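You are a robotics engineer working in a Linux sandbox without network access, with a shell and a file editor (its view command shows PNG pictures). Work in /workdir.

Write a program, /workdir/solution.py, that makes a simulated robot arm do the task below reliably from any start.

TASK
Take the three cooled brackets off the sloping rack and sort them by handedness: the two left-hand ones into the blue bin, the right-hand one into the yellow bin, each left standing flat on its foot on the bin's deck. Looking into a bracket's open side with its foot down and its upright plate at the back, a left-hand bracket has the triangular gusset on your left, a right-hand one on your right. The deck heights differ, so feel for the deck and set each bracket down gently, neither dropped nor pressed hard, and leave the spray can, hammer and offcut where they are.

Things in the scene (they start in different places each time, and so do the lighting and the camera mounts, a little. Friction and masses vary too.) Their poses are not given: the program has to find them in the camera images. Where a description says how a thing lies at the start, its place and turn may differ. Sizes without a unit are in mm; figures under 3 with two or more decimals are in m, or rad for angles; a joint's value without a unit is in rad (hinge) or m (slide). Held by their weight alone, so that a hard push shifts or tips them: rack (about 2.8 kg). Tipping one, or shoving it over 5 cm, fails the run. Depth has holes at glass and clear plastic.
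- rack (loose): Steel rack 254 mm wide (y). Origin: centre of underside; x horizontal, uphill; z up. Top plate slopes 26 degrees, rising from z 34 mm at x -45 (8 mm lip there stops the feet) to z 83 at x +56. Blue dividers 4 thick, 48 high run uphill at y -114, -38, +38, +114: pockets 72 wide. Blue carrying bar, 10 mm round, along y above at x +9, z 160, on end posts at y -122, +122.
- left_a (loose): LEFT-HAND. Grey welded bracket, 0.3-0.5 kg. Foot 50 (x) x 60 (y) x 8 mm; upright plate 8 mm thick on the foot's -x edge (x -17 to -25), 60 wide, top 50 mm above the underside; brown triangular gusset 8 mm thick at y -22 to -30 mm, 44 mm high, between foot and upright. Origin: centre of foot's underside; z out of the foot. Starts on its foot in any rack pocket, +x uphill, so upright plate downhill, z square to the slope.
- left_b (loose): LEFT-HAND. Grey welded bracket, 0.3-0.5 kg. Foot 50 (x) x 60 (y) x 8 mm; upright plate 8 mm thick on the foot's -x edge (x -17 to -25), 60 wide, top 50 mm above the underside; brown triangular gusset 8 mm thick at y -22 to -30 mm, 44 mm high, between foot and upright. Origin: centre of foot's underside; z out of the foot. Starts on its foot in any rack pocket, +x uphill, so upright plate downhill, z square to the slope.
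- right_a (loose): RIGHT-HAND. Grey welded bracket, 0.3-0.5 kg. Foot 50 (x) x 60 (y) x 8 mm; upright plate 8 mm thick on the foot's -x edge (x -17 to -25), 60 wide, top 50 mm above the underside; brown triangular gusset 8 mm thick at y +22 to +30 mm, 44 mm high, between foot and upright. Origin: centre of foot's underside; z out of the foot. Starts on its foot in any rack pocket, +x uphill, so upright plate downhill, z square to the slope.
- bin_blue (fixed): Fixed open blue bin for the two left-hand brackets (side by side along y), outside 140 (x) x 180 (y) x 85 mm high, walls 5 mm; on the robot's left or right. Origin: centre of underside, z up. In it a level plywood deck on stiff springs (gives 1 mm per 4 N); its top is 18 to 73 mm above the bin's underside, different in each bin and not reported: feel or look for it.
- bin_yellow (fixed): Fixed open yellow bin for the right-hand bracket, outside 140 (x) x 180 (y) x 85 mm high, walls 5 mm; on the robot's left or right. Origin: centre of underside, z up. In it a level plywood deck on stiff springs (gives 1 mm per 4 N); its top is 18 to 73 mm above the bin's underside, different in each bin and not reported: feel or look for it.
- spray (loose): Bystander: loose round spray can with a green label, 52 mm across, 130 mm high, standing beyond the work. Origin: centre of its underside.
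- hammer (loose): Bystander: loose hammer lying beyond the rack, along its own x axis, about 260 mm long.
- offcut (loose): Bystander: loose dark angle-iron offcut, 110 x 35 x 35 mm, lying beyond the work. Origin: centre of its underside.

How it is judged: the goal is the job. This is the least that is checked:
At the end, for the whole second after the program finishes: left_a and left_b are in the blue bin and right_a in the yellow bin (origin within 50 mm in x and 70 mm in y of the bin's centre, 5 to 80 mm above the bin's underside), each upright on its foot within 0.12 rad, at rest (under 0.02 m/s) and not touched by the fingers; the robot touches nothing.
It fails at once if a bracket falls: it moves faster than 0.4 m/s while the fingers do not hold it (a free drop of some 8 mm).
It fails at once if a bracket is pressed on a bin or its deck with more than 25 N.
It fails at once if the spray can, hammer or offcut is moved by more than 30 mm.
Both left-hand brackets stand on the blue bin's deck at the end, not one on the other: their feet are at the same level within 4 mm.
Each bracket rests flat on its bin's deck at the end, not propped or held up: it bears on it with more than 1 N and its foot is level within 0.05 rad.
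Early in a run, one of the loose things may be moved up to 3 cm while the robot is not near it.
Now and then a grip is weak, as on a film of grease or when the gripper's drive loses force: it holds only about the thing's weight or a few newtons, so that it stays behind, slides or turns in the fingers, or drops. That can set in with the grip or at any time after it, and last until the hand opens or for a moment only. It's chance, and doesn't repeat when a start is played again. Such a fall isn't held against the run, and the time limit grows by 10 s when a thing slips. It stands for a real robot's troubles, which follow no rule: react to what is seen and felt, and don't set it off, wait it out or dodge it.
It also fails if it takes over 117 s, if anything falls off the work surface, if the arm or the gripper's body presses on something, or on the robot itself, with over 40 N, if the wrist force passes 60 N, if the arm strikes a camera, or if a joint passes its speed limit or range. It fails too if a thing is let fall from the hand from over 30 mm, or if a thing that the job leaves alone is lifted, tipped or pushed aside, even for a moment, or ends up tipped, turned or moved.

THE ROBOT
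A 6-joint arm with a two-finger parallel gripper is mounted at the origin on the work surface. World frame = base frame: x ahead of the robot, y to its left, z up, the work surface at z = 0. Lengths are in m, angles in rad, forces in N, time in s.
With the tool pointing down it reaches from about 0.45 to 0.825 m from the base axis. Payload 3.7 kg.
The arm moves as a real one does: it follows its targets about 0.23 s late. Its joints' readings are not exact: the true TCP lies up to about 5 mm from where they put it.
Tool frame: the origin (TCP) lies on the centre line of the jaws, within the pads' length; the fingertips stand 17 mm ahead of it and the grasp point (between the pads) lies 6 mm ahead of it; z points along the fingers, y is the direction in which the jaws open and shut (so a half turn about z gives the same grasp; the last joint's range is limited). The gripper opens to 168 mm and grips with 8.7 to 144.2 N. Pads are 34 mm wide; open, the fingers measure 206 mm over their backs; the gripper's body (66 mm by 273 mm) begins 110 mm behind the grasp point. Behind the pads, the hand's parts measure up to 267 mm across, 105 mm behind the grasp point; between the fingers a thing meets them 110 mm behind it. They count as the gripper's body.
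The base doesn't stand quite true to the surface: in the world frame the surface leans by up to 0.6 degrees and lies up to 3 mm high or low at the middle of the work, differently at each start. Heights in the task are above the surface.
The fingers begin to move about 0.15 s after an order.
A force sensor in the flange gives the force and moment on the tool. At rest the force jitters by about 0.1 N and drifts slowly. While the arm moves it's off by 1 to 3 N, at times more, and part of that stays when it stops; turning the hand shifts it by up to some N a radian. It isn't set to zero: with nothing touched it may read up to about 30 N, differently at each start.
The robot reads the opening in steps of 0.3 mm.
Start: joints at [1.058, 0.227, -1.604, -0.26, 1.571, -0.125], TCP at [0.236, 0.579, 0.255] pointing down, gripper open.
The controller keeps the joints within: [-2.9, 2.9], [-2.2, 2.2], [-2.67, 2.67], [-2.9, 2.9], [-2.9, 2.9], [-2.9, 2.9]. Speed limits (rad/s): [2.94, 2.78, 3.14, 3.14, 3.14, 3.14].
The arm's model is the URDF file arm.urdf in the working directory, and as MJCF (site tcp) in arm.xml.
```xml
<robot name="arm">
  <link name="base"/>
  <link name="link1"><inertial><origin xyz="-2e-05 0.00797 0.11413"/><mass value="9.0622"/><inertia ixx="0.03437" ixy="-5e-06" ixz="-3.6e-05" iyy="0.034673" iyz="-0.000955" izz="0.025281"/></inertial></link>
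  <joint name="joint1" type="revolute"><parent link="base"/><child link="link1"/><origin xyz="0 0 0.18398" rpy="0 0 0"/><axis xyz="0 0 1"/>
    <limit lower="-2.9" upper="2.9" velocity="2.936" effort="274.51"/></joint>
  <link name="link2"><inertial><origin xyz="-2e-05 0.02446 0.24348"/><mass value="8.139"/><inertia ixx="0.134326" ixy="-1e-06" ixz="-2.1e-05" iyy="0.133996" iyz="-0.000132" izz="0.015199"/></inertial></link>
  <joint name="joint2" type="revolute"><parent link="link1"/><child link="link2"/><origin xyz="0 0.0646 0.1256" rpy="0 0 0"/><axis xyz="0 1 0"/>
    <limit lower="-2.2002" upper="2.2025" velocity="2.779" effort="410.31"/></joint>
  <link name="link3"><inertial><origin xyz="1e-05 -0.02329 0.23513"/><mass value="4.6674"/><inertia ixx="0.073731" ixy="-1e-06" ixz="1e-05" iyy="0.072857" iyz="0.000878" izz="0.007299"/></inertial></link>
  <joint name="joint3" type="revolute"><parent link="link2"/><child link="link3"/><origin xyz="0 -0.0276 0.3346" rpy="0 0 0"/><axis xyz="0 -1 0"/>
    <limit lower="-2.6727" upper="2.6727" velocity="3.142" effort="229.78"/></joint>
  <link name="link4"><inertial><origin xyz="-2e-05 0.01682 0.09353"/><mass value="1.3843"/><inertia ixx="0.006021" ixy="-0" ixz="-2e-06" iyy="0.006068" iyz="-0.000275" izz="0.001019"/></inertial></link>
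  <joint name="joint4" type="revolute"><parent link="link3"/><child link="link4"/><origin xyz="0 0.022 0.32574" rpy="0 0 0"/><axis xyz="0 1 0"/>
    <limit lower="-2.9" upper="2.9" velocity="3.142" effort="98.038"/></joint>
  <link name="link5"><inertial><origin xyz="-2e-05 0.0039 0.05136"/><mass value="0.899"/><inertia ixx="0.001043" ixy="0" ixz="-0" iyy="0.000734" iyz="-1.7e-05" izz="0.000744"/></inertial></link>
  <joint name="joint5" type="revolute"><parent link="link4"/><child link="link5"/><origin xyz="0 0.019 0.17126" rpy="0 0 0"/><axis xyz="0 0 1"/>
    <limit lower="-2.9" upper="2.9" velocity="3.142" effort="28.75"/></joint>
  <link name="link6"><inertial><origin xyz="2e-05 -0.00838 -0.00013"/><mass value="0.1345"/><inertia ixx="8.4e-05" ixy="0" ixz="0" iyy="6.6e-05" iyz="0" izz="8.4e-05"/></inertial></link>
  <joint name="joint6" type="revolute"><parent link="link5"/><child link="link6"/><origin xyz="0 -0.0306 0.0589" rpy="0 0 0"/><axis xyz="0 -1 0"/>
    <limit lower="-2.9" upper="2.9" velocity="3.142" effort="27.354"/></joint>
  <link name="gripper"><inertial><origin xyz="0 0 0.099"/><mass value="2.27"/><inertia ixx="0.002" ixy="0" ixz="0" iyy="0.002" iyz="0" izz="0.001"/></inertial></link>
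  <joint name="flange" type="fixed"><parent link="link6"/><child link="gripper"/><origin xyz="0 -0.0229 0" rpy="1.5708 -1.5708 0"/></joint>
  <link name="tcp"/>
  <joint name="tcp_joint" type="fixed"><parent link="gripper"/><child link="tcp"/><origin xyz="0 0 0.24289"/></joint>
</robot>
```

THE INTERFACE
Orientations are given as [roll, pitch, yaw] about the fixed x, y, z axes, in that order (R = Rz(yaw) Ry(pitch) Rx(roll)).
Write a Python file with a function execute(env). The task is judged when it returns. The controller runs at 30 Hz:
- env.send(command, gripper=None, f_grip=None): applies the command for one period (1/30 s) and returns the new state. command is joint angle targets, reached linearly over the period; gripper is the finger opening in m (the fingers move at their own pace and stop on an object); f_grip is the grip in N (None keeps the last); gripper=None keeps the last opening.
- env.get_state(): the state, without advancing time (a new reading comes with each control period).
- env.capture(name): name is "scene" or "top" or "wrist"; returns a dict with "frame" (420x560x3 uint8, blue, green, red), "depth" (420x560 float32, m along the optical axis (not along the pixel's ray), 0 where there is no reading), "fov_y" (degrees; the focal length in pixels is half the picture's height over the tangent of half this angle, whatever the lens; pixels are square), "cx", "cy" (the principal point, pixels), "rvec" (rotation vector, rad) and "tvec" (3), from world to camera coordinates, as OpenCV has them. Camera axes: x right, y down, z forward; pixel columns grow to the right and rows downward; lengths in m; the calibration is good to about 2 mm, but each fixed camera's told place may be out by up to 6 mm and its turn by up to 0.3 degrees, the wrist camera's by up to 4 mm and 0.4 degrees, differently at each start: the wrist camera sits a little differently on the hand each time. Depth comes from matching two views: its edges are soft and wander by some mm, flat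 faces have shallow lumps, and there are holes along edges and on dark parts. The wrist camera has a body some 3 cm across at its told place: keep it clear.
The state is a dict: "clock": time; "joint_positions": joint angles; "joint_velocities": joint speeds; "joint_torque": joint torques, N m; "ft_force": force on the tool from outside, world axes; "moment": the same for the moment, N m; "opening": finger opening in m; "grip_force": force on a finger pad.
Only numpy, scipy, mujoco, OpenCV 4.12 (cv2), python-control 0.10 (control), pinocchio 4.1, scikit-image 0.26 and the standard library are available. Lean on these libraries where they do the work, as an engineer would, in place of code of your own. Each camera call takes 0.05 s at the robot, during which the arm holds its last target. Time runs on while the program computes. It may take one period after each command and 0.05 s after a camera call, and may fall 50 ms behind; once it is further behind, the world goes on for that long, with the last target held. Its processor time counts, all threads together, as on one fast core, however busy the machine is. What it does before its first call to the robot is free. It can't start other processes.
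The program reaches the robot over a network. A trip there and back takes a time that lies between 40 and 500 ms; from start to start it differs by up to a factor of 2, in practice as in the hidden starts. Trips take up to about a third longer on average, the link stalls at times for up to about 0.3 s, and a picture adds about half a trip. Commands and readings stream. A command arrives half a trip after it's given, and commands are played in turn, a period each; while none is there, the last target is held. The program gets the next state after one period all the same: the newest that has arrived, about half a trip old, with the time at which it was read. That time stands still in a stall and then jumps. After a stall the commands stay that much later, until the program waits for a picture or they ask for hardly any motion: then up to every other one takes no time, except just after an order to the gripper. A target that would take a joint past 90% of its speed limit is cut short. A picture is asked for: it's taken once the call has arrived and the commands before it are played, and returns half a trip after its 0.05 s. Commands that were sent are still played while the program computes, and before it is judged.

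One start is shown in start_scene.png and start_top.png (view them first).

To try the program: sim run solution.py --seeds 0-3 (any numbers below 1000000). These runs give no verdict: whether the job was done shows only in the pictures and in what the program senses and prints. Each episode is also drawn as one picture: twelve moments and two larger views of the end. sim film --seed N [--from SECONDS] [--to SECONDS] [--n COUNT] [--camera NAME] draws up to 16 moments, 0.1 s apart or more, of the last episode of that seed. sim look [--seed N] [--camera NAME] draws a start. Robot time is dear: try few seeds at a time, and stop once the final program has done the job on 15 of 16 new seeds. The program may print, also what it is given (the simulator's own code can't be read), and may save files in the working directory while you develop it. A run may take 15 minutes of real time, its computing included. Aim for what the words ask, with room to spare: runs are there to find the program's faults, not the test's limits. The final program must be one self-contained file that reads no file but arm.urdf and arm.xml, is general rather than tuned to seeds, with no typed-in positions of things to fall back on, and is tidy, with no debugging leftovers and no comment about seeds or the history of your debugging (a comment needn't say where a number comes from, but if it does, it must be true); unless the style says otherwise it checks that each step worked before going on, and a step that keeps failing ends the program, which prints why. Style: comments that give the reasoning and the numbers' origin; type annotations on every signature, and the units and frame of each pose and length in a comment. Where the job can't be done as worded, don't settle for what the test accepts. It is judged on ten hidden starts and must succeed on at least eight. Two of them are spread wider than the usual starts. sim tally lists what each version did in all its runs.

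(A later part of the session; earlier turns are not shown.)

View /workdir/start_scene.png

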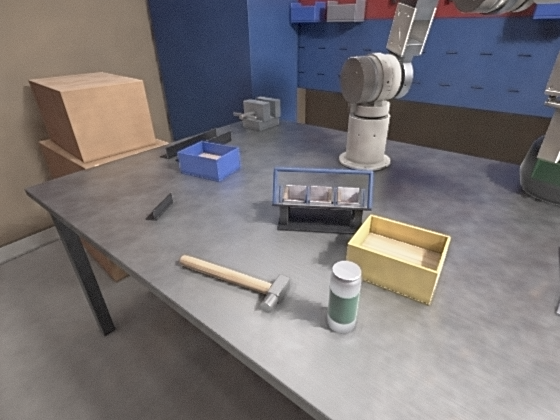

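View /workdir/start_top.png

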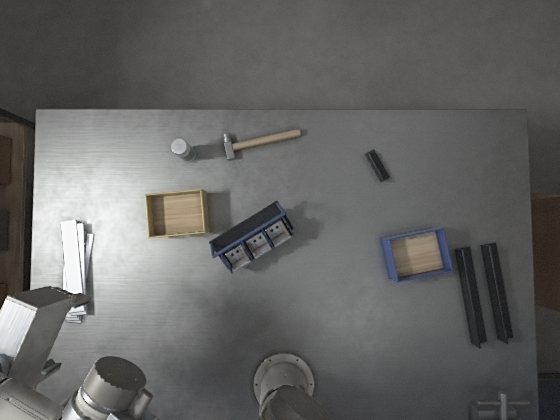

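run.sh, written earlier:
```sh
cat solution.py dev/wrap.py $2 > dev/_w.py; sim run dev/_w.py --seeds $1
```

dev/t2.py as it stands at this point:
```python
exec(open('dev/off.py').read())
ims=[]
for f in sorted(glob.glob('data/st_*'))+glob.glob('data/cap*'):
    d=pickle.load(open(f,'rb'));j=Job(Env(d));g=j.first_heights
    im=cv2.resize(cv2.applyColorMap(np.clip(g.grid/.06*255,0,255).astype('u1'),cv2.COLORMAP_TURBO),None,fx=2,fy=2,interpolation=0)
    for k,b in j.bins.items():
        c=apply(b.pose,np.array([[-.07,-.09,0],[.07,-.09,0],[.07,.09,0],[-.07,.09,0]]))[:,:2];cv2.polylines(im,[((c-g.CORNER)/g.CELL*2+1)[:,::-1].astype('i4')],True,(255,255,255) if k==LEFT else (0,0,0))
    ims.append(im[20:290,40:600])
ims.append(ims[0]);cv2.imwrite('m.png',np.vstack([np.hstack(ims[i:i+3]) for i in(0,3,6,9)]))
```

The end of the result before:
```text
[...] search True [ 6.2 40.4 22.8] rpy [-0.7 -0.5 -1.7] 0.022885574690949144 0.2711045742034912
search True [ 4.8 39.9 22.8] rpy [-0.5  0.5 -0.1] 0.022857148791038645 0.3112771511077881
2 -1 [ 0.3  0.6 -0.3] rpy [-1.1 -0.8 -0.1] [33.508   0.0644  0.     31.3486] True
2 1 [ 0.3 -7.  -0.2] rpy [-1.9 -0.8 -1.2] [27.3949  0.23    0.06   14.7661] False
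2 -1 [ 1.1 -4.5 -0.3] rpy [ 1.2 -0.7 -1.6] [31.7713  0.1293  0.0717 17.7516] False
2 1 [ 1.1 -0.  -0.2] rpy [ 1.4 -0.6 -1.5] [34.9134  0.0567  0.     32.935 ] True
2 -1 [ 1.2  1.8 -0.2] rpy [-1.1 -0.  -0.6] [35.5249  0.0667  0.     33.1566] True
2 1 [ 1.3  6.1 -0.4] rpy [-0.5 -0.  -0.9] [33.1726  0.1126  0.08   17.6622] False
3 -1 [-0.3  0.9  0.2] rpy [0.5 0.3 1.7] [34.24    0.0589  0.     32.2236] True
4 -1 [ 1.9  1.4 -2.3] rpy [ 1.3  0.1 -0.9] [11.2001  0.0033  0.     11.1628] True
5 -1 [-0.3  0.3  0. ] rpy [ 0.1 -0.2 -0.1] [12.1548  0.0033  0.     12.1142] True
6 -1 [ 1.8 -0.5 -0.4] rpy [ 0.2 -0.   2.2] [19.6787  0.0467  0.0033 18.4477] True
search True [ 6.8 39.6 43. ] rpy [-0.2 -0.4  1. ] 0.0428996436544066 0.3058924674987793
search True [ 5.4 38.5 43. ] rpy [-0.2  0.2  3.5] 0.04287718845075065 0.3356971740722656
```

```bash
cd /workdir; sh dev/run.sh 4-11 > out.txt; grep -v -e locate -e see_held -e drawn -e printed -e survey out.txt
```

```text
seed 4: ran (64.19 s, 0.38 s of it while the program computed)
  peaks (forces smoothed over 0.04 s; joint_speed as a share of its limit): {'wrist_N': 10.21, 'joint_speed': 0.41}
        5.6-  5.6 cpu0.07 plan_grasp: ('[-20.7   4.   38. ] rpy [-170.    0.   90.]', 10)
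        5.6- 11.9 cpu0.14 pick: (True, 0.007584, [[-5.7, -2.9, -7.3], [4.1, 1.6, 7.8]])
       15.9- 20.1 cpu0.15 feel_deck: (True, [[-2.0, -1.4, -0.2], [1.2, 1.8, 13.6]], 'dz', np.float64(-8.7))
         in bin True [ 6.3 38.9 43.6] rpy [-0.5 -0.2  2.2] deck 44.9 [ 605.5 -298.1    4.4] rpy [ 0.   0.  -7.2]
    [ 23.3 s] a left-hand bracket stands in the blue bin
       25.3- 25.3 cpu0.06 plan_grasp: ('[-19.8  -4.   41.8] rpy [-166.    0.   90.]', 14)
       25.3- 31.4 cpu0.14 pick: (True, 0.007584, [[-8.1, -2.1, -7.5], [1.7, 2.0, 7.0]])
       35.0- 39.4 cpu0.17 feel_deck: (True, [[-2.6, -2.3, -1.9], [0.4, 0.6, 12.9]], 'dz', np.float64(-8.7))
         in bin True [ 4.7 -0.7 69. ] rpy [-0.   0.7  0.4] deck 70.2 [450.6 371.    3.9] rpy [ 0.   0.  -0.1]
    [ 42.5 s] a right-hand bracket stands in the yellow bin
       44.5- 44.5 cpu0.07 plan_grasp: ('[-19.8   4.   41.8] rpy [-166.    0.   90.]', 14)
       44.5- 50.6 cpu0.15 pick: (True, 0.007584, [[-4.4, -3.1, -6.9], [3.7, 1.0, 6.5]])
       55.4- 59.4 cpu0.13 feel_deck: (True, [[-2.1, -0.9, -1.3], [0.9, 1.7, 12.3]], 'dz', np.float64(-8.6))
         in bin True [  6.1 -38.2  43.1] rpy [-0.3  0.4  4.6] deck 44.1 [ 608.6 -301.1    4.3] rpy [ 0.   0.  -7.3]
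    [ 62.6 s] a left-hand bracket stands in the blue bin
    done: all three brackets are sorted
    log 11411
seed 5: ran (65.68 s, 0.23 s of it while the program computed)
  peaks (forces smoothed over 0.04 s; joint_speed as a share of its limit): {'wrist_N': 9.72, 'joint_speed': 0.41}
        5.6-  5.6 cpu0.05 plan_grasp: ('[-20.8   4.   38. ] rpy [-175.    0.   90.]', 5)
        5.6- 12.2 cpu0.15 pick: (True, 0.007584, [[-8.8, -2.8, -6.5], [1.9, 4.3, 7.1]])
       17.1- 20.7 cpu0.11 feel_deck: (True, [[-1.8, -1.8, -1.5], [1.6, 0.9, 11.3]], 'dz', np.float64(-7.9))
         in bin True [ 7.2 40.2 29.7] rpy [ 0.2 -0.4  3.6] deck 30.8 [390.9 419.1   2.1] rpy [  0.    0.  -10.5]
    [ 23.8 s] a left-hand bracket stands in the blue bin
       26.4- 26.4 cpu0.05 plan_grasp: ('[-21.   4.  34.] rpy [180.  -0.  90.]', 0)
       26.4- 33.1 cpu0.17 pick: (True, 0.007584, [[-9.2, -4.2, -7.3], [1.4, 4.2, 6.2]])
       37.6- 41.4 cpu0.14 feel_deck: (True, [[-1.9, -2.3, -2.0], [0.9, 0.9, 11.7]], 'dz', np.float64(-7.9))
         in bin True [  6.3 -37.8  27.8] rpy [0.5 0.2 3.2] deck 29.3 [391.2 418.8   2.1] rpy [  0.    0.  -10.9]
    [ 44.7 s] a left-hand bracket stands in the blue bin
       46.9- 46.9 cpu0.04 plan_grasp: ('[-21.  -4.  34.] rpy [180.  -0.  90.]', 0)
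       46.9- 53.3 cpu0.16 pick: (True, 0.007584, [[-7.1, -4.3, -8.5], [1.9, 2.5, 5.1]])
       57.6- 61.1 cpu0.12 feel_deck: (True, [[-2.9, 0.0, -0.4], [0.6, 3.3, 12.9]], 'dz', np.float64(-7.7))
         in bin True [ 5.3 -0.4 66. ] rpy [0.7 0.1 1.2] deck 67.3 [ 417.3 -361.2   -4.6] rpy [ 0.   0.  -7.8]
    [ 64.1 s] a right-hand bracket stands in the yellow bin
    done: all three brackets are sorted
    log 19247
seed 6: ran (63.32 s, 0.39 s of it while the program computed)
  peaks (forces smoothed over 0.04 s; joint_speed as a share of its limit): {'wrist_N': 9.37, 'joint_speed': 0.41}
        5.6-  5.6 cpu0.03 plan_grasp: ('[-21.   4.  34.] rpy [180.  -0.  90.]', 0)
        5.6- 12.1 cpu0.14 pick: (True, 0.007584, [[-6.2, -3.1, -5.9], [2.8, 2.8, 5.2]])
       17.1- 20.5 cpu0.12 feel_deck: (True, [[-2.1, -0.2, -0.9], [1.3, 1.9, 13.1]], 'dz', np.float64(-7.6))
         in bin True [ 5.  39.4 22.8] rpy [-0.3  0.9  1.9] deck 23.8 [417.4 268.2   5.5] rpy [ 0.  0. -6.]
    [ 23.5 s] a left-hand bracket stands in the blue bin
       25.8- 25.8 cpu0.04 plan_grasp: ('[-21.  -4.  34.] rpy [180.  -0.  90.]', 0)
       25.8- 32.3 cpu0.15 pick: (True, 0.007584, [[-7.0, -3.6, -7.0], [3.4, 2.2, 7.0]])
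       36.3- 39.6 cpu0.13 feel_deck: (True, [[-2.0, -0.4, -0.8], [1.2, 2.5, 13.7]], 'dz', np.float64(-7.8))
         in bin True [ 5.  -0.2 64.3] rpy [0.1 0.3 0.8] deck 65.6 [ 407.8 -389.2    4.5] rpy [ 0.  -0.   8.5]
    [ 42.5 s] a right-hand bracket stands in the yellow bin
       44.7- 44.7 cpu0.05 plan_grasp: ('[-21.   4.  34.] rpy [180.  -0.  90.]', 0)
       44.7- 51.1 cpu0.16 pick: (True, 0.007584, [[-3.9, -4.0, -6.0], [3.3, 2.9, 3.9]])
       55.4- 58.8 cpu0.11 feel_deck: (True, [[-2.0, -0.5, -1.4], [1.2, 1.0, 12.6]], 'dz', np.float64(-7.7))
         in bin True [  6.1 -38.9  21.9] rpy [-0.1  0.3  2.4] deck 22.8 [419.  264.8   5.4] rpy [ 0.   0.  -4.3]
    [ 61.8 s] a left-hand bracket stands in the blue bin
    done: all three brackets are sorted
    log 76286
seed 7: ran (26.32 s, 0.71 s of it while the program computed)
  peaks (forces smoothed over 0.04 s; joint_speed as a share of its limit): {'wrist_N': 9.15, 'joint_speed': 0.35}
        5.4-  5.4 cpu0.41 plan_grasp: ('[-17.5  10.   46.1] rpy [-154.    0.   90.]', 26)
        5.4- 11.7 cpu0.16 pick: (True, 0.007584, [[-5.6, -3.1, -5.5], [7.2, 2.0, 5.4]])
       15.8- 19.5 cpu0.12 feel_deck: (True, [[-2.6, -1.5, -1.5], [0.6, 1.3, 10.9]], 'dz', np.float64(-7.5))
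         in bin True [ 8.3 38.7 43.2] rpy [-0.  -0.5  1.8] deck 43.7 [ 591.8 -349.1   -1.8] rpy [ 0.  -0.   8.1]
    [ 22.7 s] a left-hand bracket stands in the blue bin
    stopped: no grasp of the bracket is within reach and clear of other things
    log 53732
seed 8: ran (60.29 s, 0.28 s of it while the program computed)
  peaks (forces smoothed over 0.04 s; joint_speed as a share of its limit): {'wrist_N': 12.22, 'joint_speed': 0.41}
        5.3-  5.3 cpu0.04 plan_grasp: ('[-19.8  -4.   41.8] rpy [-166.    0.   90.]', 14)
        5.3- 11.4 cpu0.15 pick: (True, 0.007584, [[-8.5, -2.9, -7.7], [1.8, 2.0, 6.6]])
       15.1- 18.7 cpu0.15 feel_deck: (True, [[-3.8, -0.7, -1.0], [0.0, 2.4, 14.3]], 'dz', np.float64(-7.5))
         in bin True [ 6.2 -0.4 38.6] rpy [ 0.2 -0.7  1.6] deck 39.4 [ 369.9 -282.4    1. ] rpy [ 0.   0.  -6.9]
    [ 21.7 s] a right-hand bracket stands in the yellow bin
       23.4- 23.4 cpu0.05 plan_grasp: ('[-18.8   4.   46.7] rpy [-162.    0.   90.]', 18)
       23.4- 29.4 cpu0.13 pick: (True, 0.007584, [[-8.8, -3.7, -7.3], [2.1, 2.8, 9.2]])
       33.7- 37.1 cpu0.12 feel_deck: (True, [[-3.1, -1.5, -0.8], [1.3, 0.9, 13.8]], 'dz', np.float64(-7.9))
         in bin True [ 6.4 38.2 38.5] rpy [-0.2  0.   0.5] deck 39.6 [504.5 327.9   0.1] rpy [ 0.   0.  -2.8]
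    [ 40.1 s] a left-hand bracket stands in the blue bin
       42.1- 42.1 cpu0.04 plan_grasp: ('[-19.8   4.   41.8] rpy [-166.    0.   90.]', 14)
       42.1- 48.3 cpu0.13 pick: (True, 0.007584, [[-6.7, -4.3, -5.4], [1.3, 2.8, 7.0]])
       52.0- 55.6 cpu0.13 feel_deck: (True, [[-4.2, -2.1, -1.3], [0.0, 0.7, 12.8]], 'dz', np.float64(-7.8))
         in bin True [  6.5 -39.3  37.8] rpy [-0.1 -0.2  0.7] deck 38.4 [505.1 326.6   0.1] rpy [ 0.   0.  -2.6]
    [ 58.8 s] a left-hand bracket stands in the blue bin
    done: all three brackets are sorted
    log 7204
seed 9: ran (59.65 s, 0.47 s of it while the program computed)
  peaks (forces smoothed over 0.04 s; joint_speed as a share of its limit): {'wrist_N': 10.59, 'joint_speed': 0.41}
        5.3-  5.3 cpu0.04 plan_grasp: ('[-20.8   4.   38. ] rpy [-175.    0.   90.]', 5)
        5.3- 11.7 cpu0.15 pick: (True, 0.007584, [[-8.2, -2.6, -5.5], [2.4, 2.0, 8.7]])
       16.1- 19.5 cpu0.12 feel_deck: (True, [[-3.3, -2.7, -0.2], [0.3, 0.0, 13.8]], 'dz', np.float64(-8.6))
         in bin True [ 6.2 40.9 55.6] rpy [ 0.2 -0.1  3.6] deck 56.8 [516.4 282.5  -1.1] rpy [ 0. -0. 11.]
    [ 22.4 s] a left-hand bracket stands in the blue bin
       24.5- 24.5 cpu0.07 plan_grasp: ('[-20.7  -4.   38. ] rpy [-170.    0.   90.]', 10)
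       24.5- 30.6 cpu0.16 pick: (True, 0.007584, [[-8.8, -2.7, -5.3], [4.2, 1.5, 8.7]])
       34.2- 37.6 cpu0.13 feel_deck: (True, [[-2.8, -1.3, -0.8], [1.3, 2.6, 13.8]], 'dz', np.float64(-8.4))
         in bin True [ 5.3  0.6 47.1] rpy [0.8 0.1 1.5] deck 48.2 [ 358.  -260.1    2. ] rpy [  0.   0. -10.]
    [ 40.5 s] a right-hand bracket stands in the yellow bin
       42.2- 42.2 cpu0.09 plan_grasp: ('[-19.8   4.   41.8] rpy [-166.    0.   90.]', 14)
       42.2- 48.2 cpu0.16 pick: (True, 0.007584, [[-6.6, -3.3, -4.5], [2.3, 2.6, 8.0]])
       51.8- 55.3 cpu0.11 feel_deck: (True, [[-3.1, -2.3, -0.3], [0.7, 0.4, 13.4]], 'dz', np.float64(-8.7))
         in bin True [  7.1 -37.9  54.6] rpy [ 0.2 -0.5  1.8] deck 55.7 [514.1 276.2  -0.7] rpy [ 0.  -0.   9.5]
    [ 58.1 s] a left-hand bracket stands in the blue bin
    done: all three brackets are sorted
    log 21139
seed 10: ran (65.52 s, 0.48 s of it while the program computed)
  peaks (forces smoothed over 0.04 s; joint_speed as a share of its limit): {'wrist_N': 11.99, 'joint_speed': 0.41}
        5.9-  5.9 cpu0.04 plan_grasp: ('[-21.   4.  34.] rpy [180.  -0.  90.]', 0)
        5.9- 12.7 cpu0.16 pick: (True, 0.007584, [[-3.4, -2.9, -6.9], [12.7, 1.1, 7.8]])
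       16.9- 20.5 cpu0.14 feel_deck: (True, [[-2.3, -0.4, -1.0], [0.4, 3.1, 13.9]], 'dz', np.float64(-6.7))
         in bin True [ 5.9 39.3 32.7] rpy [-0.2  0.2  1.4] deck 33.6 [ 373.7 -360.8   -0.5] rpy [ 0.  -0.   7.8]
    [ 23.7 s] a left-hand bracket stands in the blue bin
       25.6- 25.6 cpu0.04 plan_grasp: ('[-21.   4.  34.] rpy [180.  -0.  90.]', 0)
       25.6- 32.5 cpu0.17 pick: (True, 0.007584, [[-6.2, -2.3, -7.1], [7.4, 1.8, 9.8]])
       37.0- 40.7 cpu0.14 feel_deck: (True, [[-2.4, 0.0, -0.3], [0.4, 3.7, 13.9]], 'dz', np.float64(-6.7))
         in bin True [  6.  -38.4  31.4] rpy [0.1 0.8 1.6] deck 32.6 [ 373.5 -361.6   -0.6] rpy [ 0.  -0.   8.2]
    [ 44.0 s] a left-hand bracket stands in the blue bin
       46.3- 46.3 cpu0.05 plan_grasp: ('[-21.  -4.  34.] rpy [180.  -0.  90.]', 0)
       46.3- 53.0 cpu0.18 pick: (True, 0.007584, [[-5.5, -2.0, -6.9], [11.9, 3.0, 9.7]])
       57.1- 60.8 cpu0.12 feel_deck: (True, [[-2.9, -2.4, -0.6], [0.6, 0.0, 12.3]], 'dz', np.float64(-6.7))
         in bin True [ 5.  -0.6 50.6] rpy [ 0.5  0.7 -0.2] deck 51.6 [586.5 375.3   0.8] rpy [ 0.   0.  -3.2]
    [ 63.9 s] a right-hand bracket stands in the yellow bin
    done: all three brackets are sorted
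    log 75251
seed 11: ran (60.03 s, 0.46 s of it while the program computed)
  peaks (forces smoothed over 0.04 s; joint_speed as a share of its limit): {'wrist_N': 10.4, 'joint_speed': 0.41}
        5.3-  5.3 cpu0.12 plan_grasp: ('[-19.4  -4.2  45.8] rpy [-169.4   19.7   93.6]', 10)
        5.3- 11.2 cpu0.15 pick: (True, 0.007584, [[-7.3, -3.2, -6.2], [2.4, 4.7, 9.6]])
       14.7- 18.1 cpu0.12 feel_deck: (True, [[-2.2, -1.8, -0.7], [1.5, 1.1, 12.4]], 'dz', np.float64(-7.1))
         in bin True [ 6.6 -0.2 61.2] rpy [ 0.3 -0.7  0.9] deck 61.9 [ 405.1 -225.9   -3. ] rpy [ 0.  -0.   0.5]
    [ 21.4 s] a right-hand bracket stands in the yellow bin
       23.2- 23.2 cpu0.06 plan_grasp: ('[-21.    7.   37.7] rpy [180.  10.  90.]', 0)
       23.2- 29.5 cpu0.15 pick: (True, 0.007584, [[-9.0, -2.0, -5.5], [1.7, 4.1, 7.3]])
       33.6- 37.0 cpu0.12 feel_deck: (True, [[-3.2, -0.3, -2.1], [0.7, 1.8, 12.2]], 'dz', np.float64(-7.8))
         in bin True [ 7.4 38.3 30. ] rpy [-0.8 -1.3  0.8] deck 30.8 [384.8 290.4  -4.9] rpy [ 0.   0.  -9.2]
    [ 40.0 s] a left-hand bracket stands in the blue bin
       41.8- 41.8 cpu0.04 plan_grasp: ('[-21.   4.  34.] rpy [180.  -0.  90.]', 0)
       41.8- 48.3 cpu0.17 pick: (True, 0.007584, [[-7.4, -3.6, -5.3], [1.4, 2.8, 7.0]])
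       52.0- 55.5 cpu0.13 feel_deck: (True, [[-2.8, -1.5, -0.6], [1.5, 0.1, 13.7]], 'dz', np.float64(-7.5))
         in bin True [  7.3 -39.   29.5] rpy [-0.3 -1.3  2. ] deck 30.0 [386.5 287.2  -5. ] rpy [ 0.   0.  -8.7]
    [ 58.5 s] a left-hand bracket stands in the blue bin
    done: all three brackets are sorted
    log 57044
8 run
```

```bash
cd /workdir; grep -A14 "seed 7: ran" out.txt | tail -4; cat > dev/cov.py <<'E'
exec(open('dev/off.py').read())
L=pickle.load(open('data/run_53732.pkl','rb'))
j=Job(Env({'s':L['c'][1][1],'top':L['c'][0][2],'wrist':L['c'][1][2]}))
class V:
    def near(s,c,r):return np.zeros((0,3))
j.bystanders=np.zeros((0,3))
j.rack=pose((.4637,.0383,0),rz=-.058)
print('yellow',P(j.bins[RIGHT].pose),j.plan_place(Bracket(RIGHT,pose()),GRASPS[RIGHT][0][0].held,.008))
j.bins[LEFT].pose=pose((.45,.42,0));j.bins[RIGHT].pose=pose((.45,-.42,0))
for r in (.42,.43,.44,.45,.46,.47,.49,.72,.76):
    row=''
    for psi in (0,15,30,45):
        j.rack=pose((r,0,0),rz=np.radians(psi));row+=' | '
        for y in POCKETS:
            b=Bracket(LEFT if y else RIGHT,j.rack@RAMP@pose((.025,y,0)))
            try:
                g=j.plan_grasp(b,V());row+=f"{np.degrees(g.rock):2.0f}/{np.degrees(np.arcsin(g.tool[1,2])):3.0f}/{clearance(b.pose@g.tool,g.opening,apply(j.rack,RACK_POINTS))*1e3:2.0f} "
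            except Failure:row+='   ---    '
    print(r,row)
E
OMP_NUM_THREADS=1 python3 dev/cov.py; for s in $(seq 20 49); do sim look --seed $s --camera top >/dev/null; done; python3 -c "
import cv2,numpy as np
im=[cv2.imread(f'pics/look_{i}.png')[130:330,110:450] for i in range(20,50)]
cv2.imwrite('m.png',np.vstack([np.hstack(im[i:i+5]) for i in range(0,30,5)]))"
```

View /workdir/m.png

```text
    [ 22.7 s] a left-hand bracket stands in the blue bin
       22.7- 24.6 cpu0.30 locate: ('[441.6  40.1  45.4] rpy [  1.5 -26.6  -3.6]', 'in rack', '[26.  -0.1 -0.1] rpy [ 1.5 -0.6 -0.1]')
    stopped: no grasp of the bracket is within reach and clear of other things
    log 53732
import 8.903058767318726 [82, 82]
yellow [340. 305.   0.] rpy [ 0.  0. -7.] [[ 0.9925  0.1219  0.      0.345 ]
 [-0.1219  0.9925  0.      0.3044]
 [ 0.      0.      1.      0.018 ]
 [ 0.      0.      0.      1.    ]]
0.42  |    ---       ---       ---     | 10/ 20/10    ---       ---     | 22/ -0/11    ---       ---     |  0/ 10/10 10/ 10/ 9    ---    
0.43  |    ---       ---       ---     | 18/ 10/ 9    ---       ---     | 22/ -0/11  0/ 32/ 3    ---     | 10/ -0/ 9 10/ 10/ 9    ---    
0.44  |    ---       ---       ---     | 18/ 10/ 9    ---       ---     | 18/ -0/15 18/ 10/10    ---     |  5/ -0/15  5/ 10/ 9    ---    
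0.45  | 18/ 20/ 9    ---    26/ -0/ 6  | 22/ -0/11 18/ 20/ 9    ---     | 18/ -0/15  0/ 20/ 9    ---     |  0/ -0/10  0/ 10/10    ---    
0.46  | 18/ 20/ 9 26/ -0/ 6 18/-20/ 9  | 22/ -0/11 14/ 20/10    ---     | 14/ -0/15  0/ 20/ 9    ---     |  0/ -0/10  0/ 10/10    ---    
0.47  | 18/ 20/ 9 26/ -0/ 6 22/ -0/11  | 18/ -0/15 18/ 10/10 26/ -0/ 6  | 10/ -0/ 9 22/ -0/11  0/ 32/12  |  0/ -0/10  0/ 10/10  0/ 32/12 
0.49  | 22/ -0/11 22/ -0/11 22/ -0/11  | 14/ -0/15 22/ -0/11 18/ 20/ 9  |  5/ -0/15 18/ -0/15 10/ 20/10  |  0/ -0/10 10/ -0/15  0/ 20/11 
0.72  |  0/ -0/10  0/ -0/10  0/ -0/10  |  0/ -0/10  0/ -0/10  0/ -0/10  |  0/ -0/10  0/ -0/10  0/ -0/10  |  0/ -0/10  0/ -0/10  0/ -0/10 
0.76  |  0/ -0/10  0/ -0/10  0/ -0/10  |  0/ -0/10  0/ -0/10  0/ -0/10  |  0/ -0/10  0/ -0/10  0/ -0/10  |  0/ -0/10  0/ -0/10  0/ -0/10 
[ WARN:0@0.209] global loadsave.cpp:275 findDecoder imread_('pics/look_37.png'): can't open/read file: check file path/integrity
Traceback (most recent call last):
  File "<string>", line 3, in <module>
    im=[cv2.imread(f'pics/look_{i}.png')[130:330,110:450] for i in range(20,50)]
        ~~~~~~~~~~~~~~~~~~~~~~~~~~~~~~~~^^^^^^^^^^^^^^^^^
TypeError: 'NoneType' object is not subscriptable
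```

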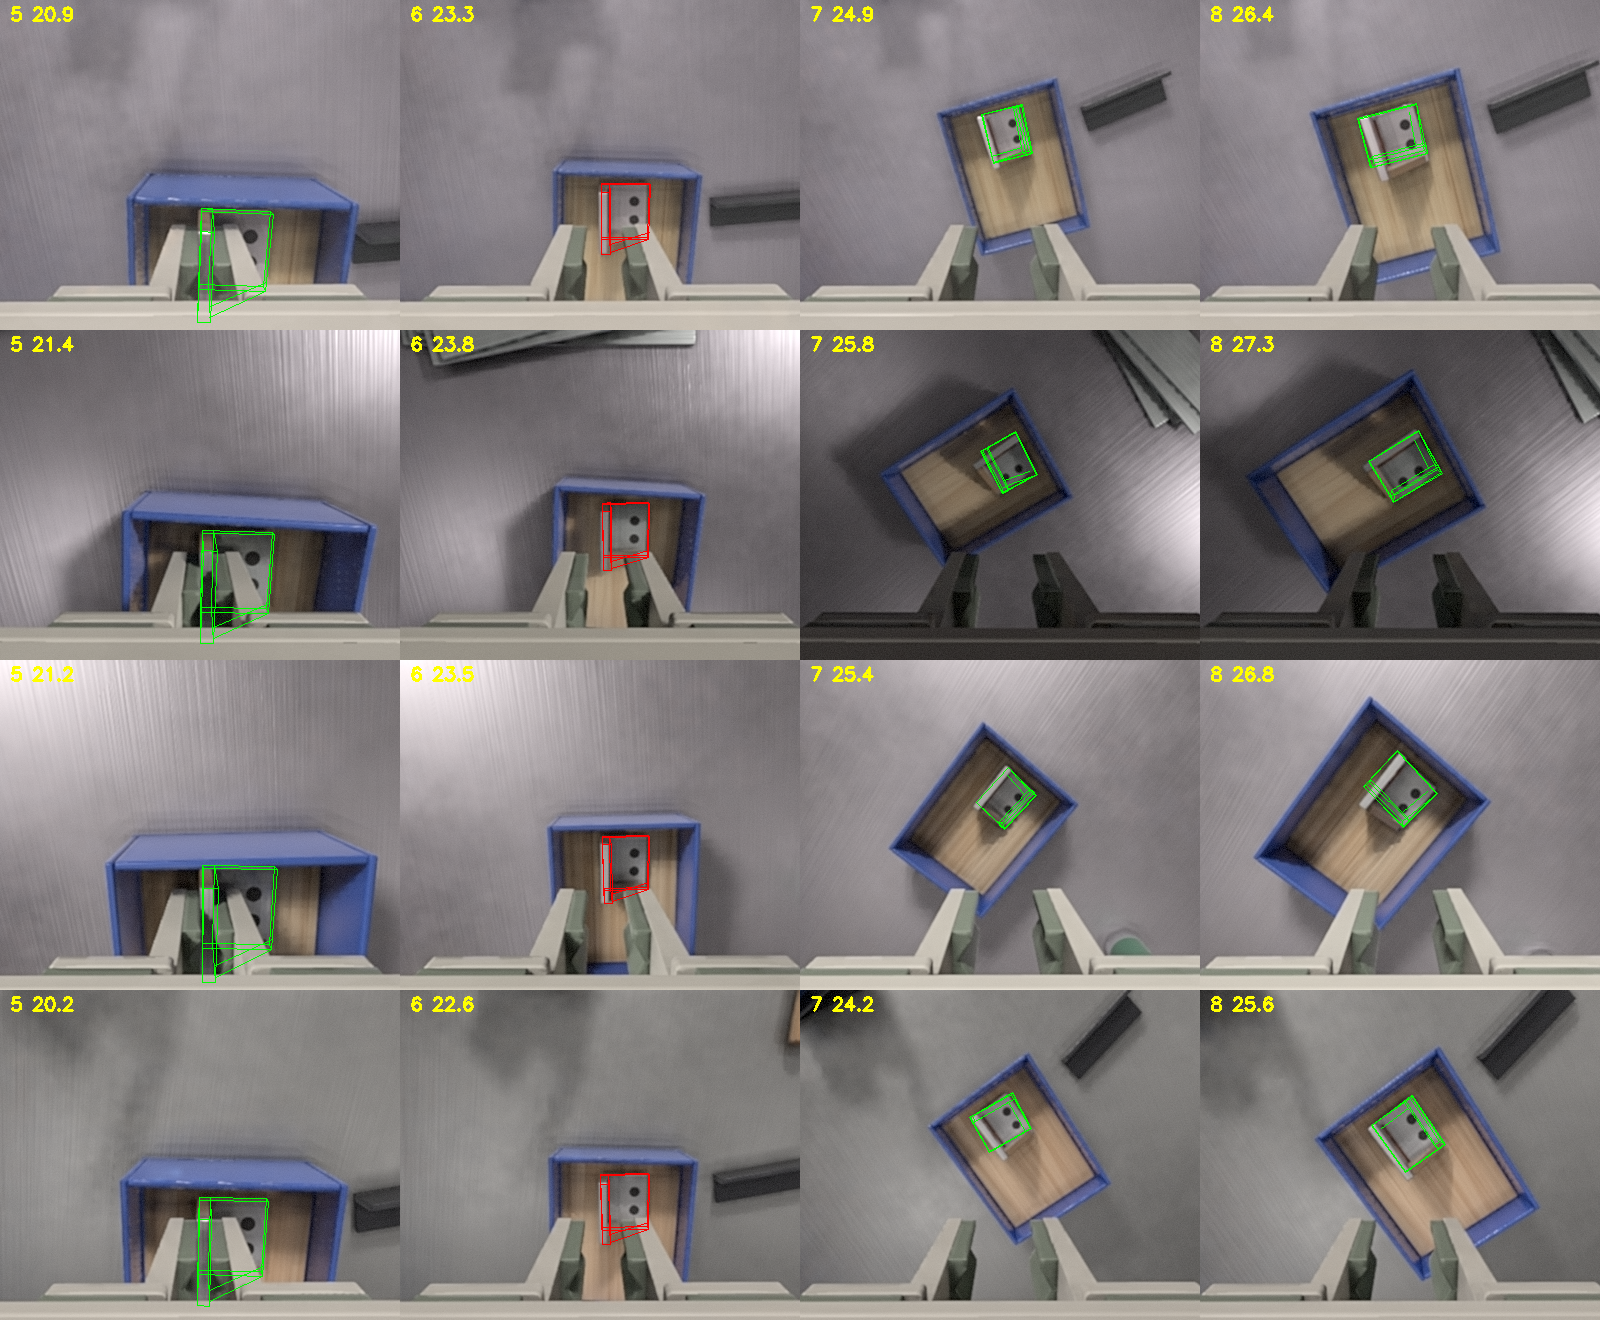

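```bash
cd /workdir; ls pics | grep look | tr '\n' ' '; sim look --seed 37 --camera top; python3 -c "
import cv2,numpy as np,os
im=[]
for i in range(20,50):
  if os.path.exists(f'pics/look_{i}.png'):
    a=cv2.imread(f'pics/look_{i}.png')[150:410,110:450].copy();cv2.putText(a,str(i),(5,25),0,.8,(0,255,255),2);im.append(a)
while len(im)%5:im.append(im[0]*0)
cv2.imwrite('m2.png',np.vstack([np.hstack(im[i:i+5]) for i in range(0,len(im),5)]))"
```

View /workdir/m2.png

```text
look_1.png look_10.png look_11.png look_12.png look_13.png look_14.png look_15.png look_16.png look_17.png look_18.png look_19.png look_2.png look_20.png look_21.png look_22.png look_23.png look_24.png look_25.png look_26.png look_27.png look_28.png look_29.png look_3.png look_30.png look_31.png look_32.png look_33.png look_34.png look_35.png look_36.png look_4.png look_5.png look_6.png look_7.png look_8.png look_9.png picture: /workdir/pics/look_37.png
```

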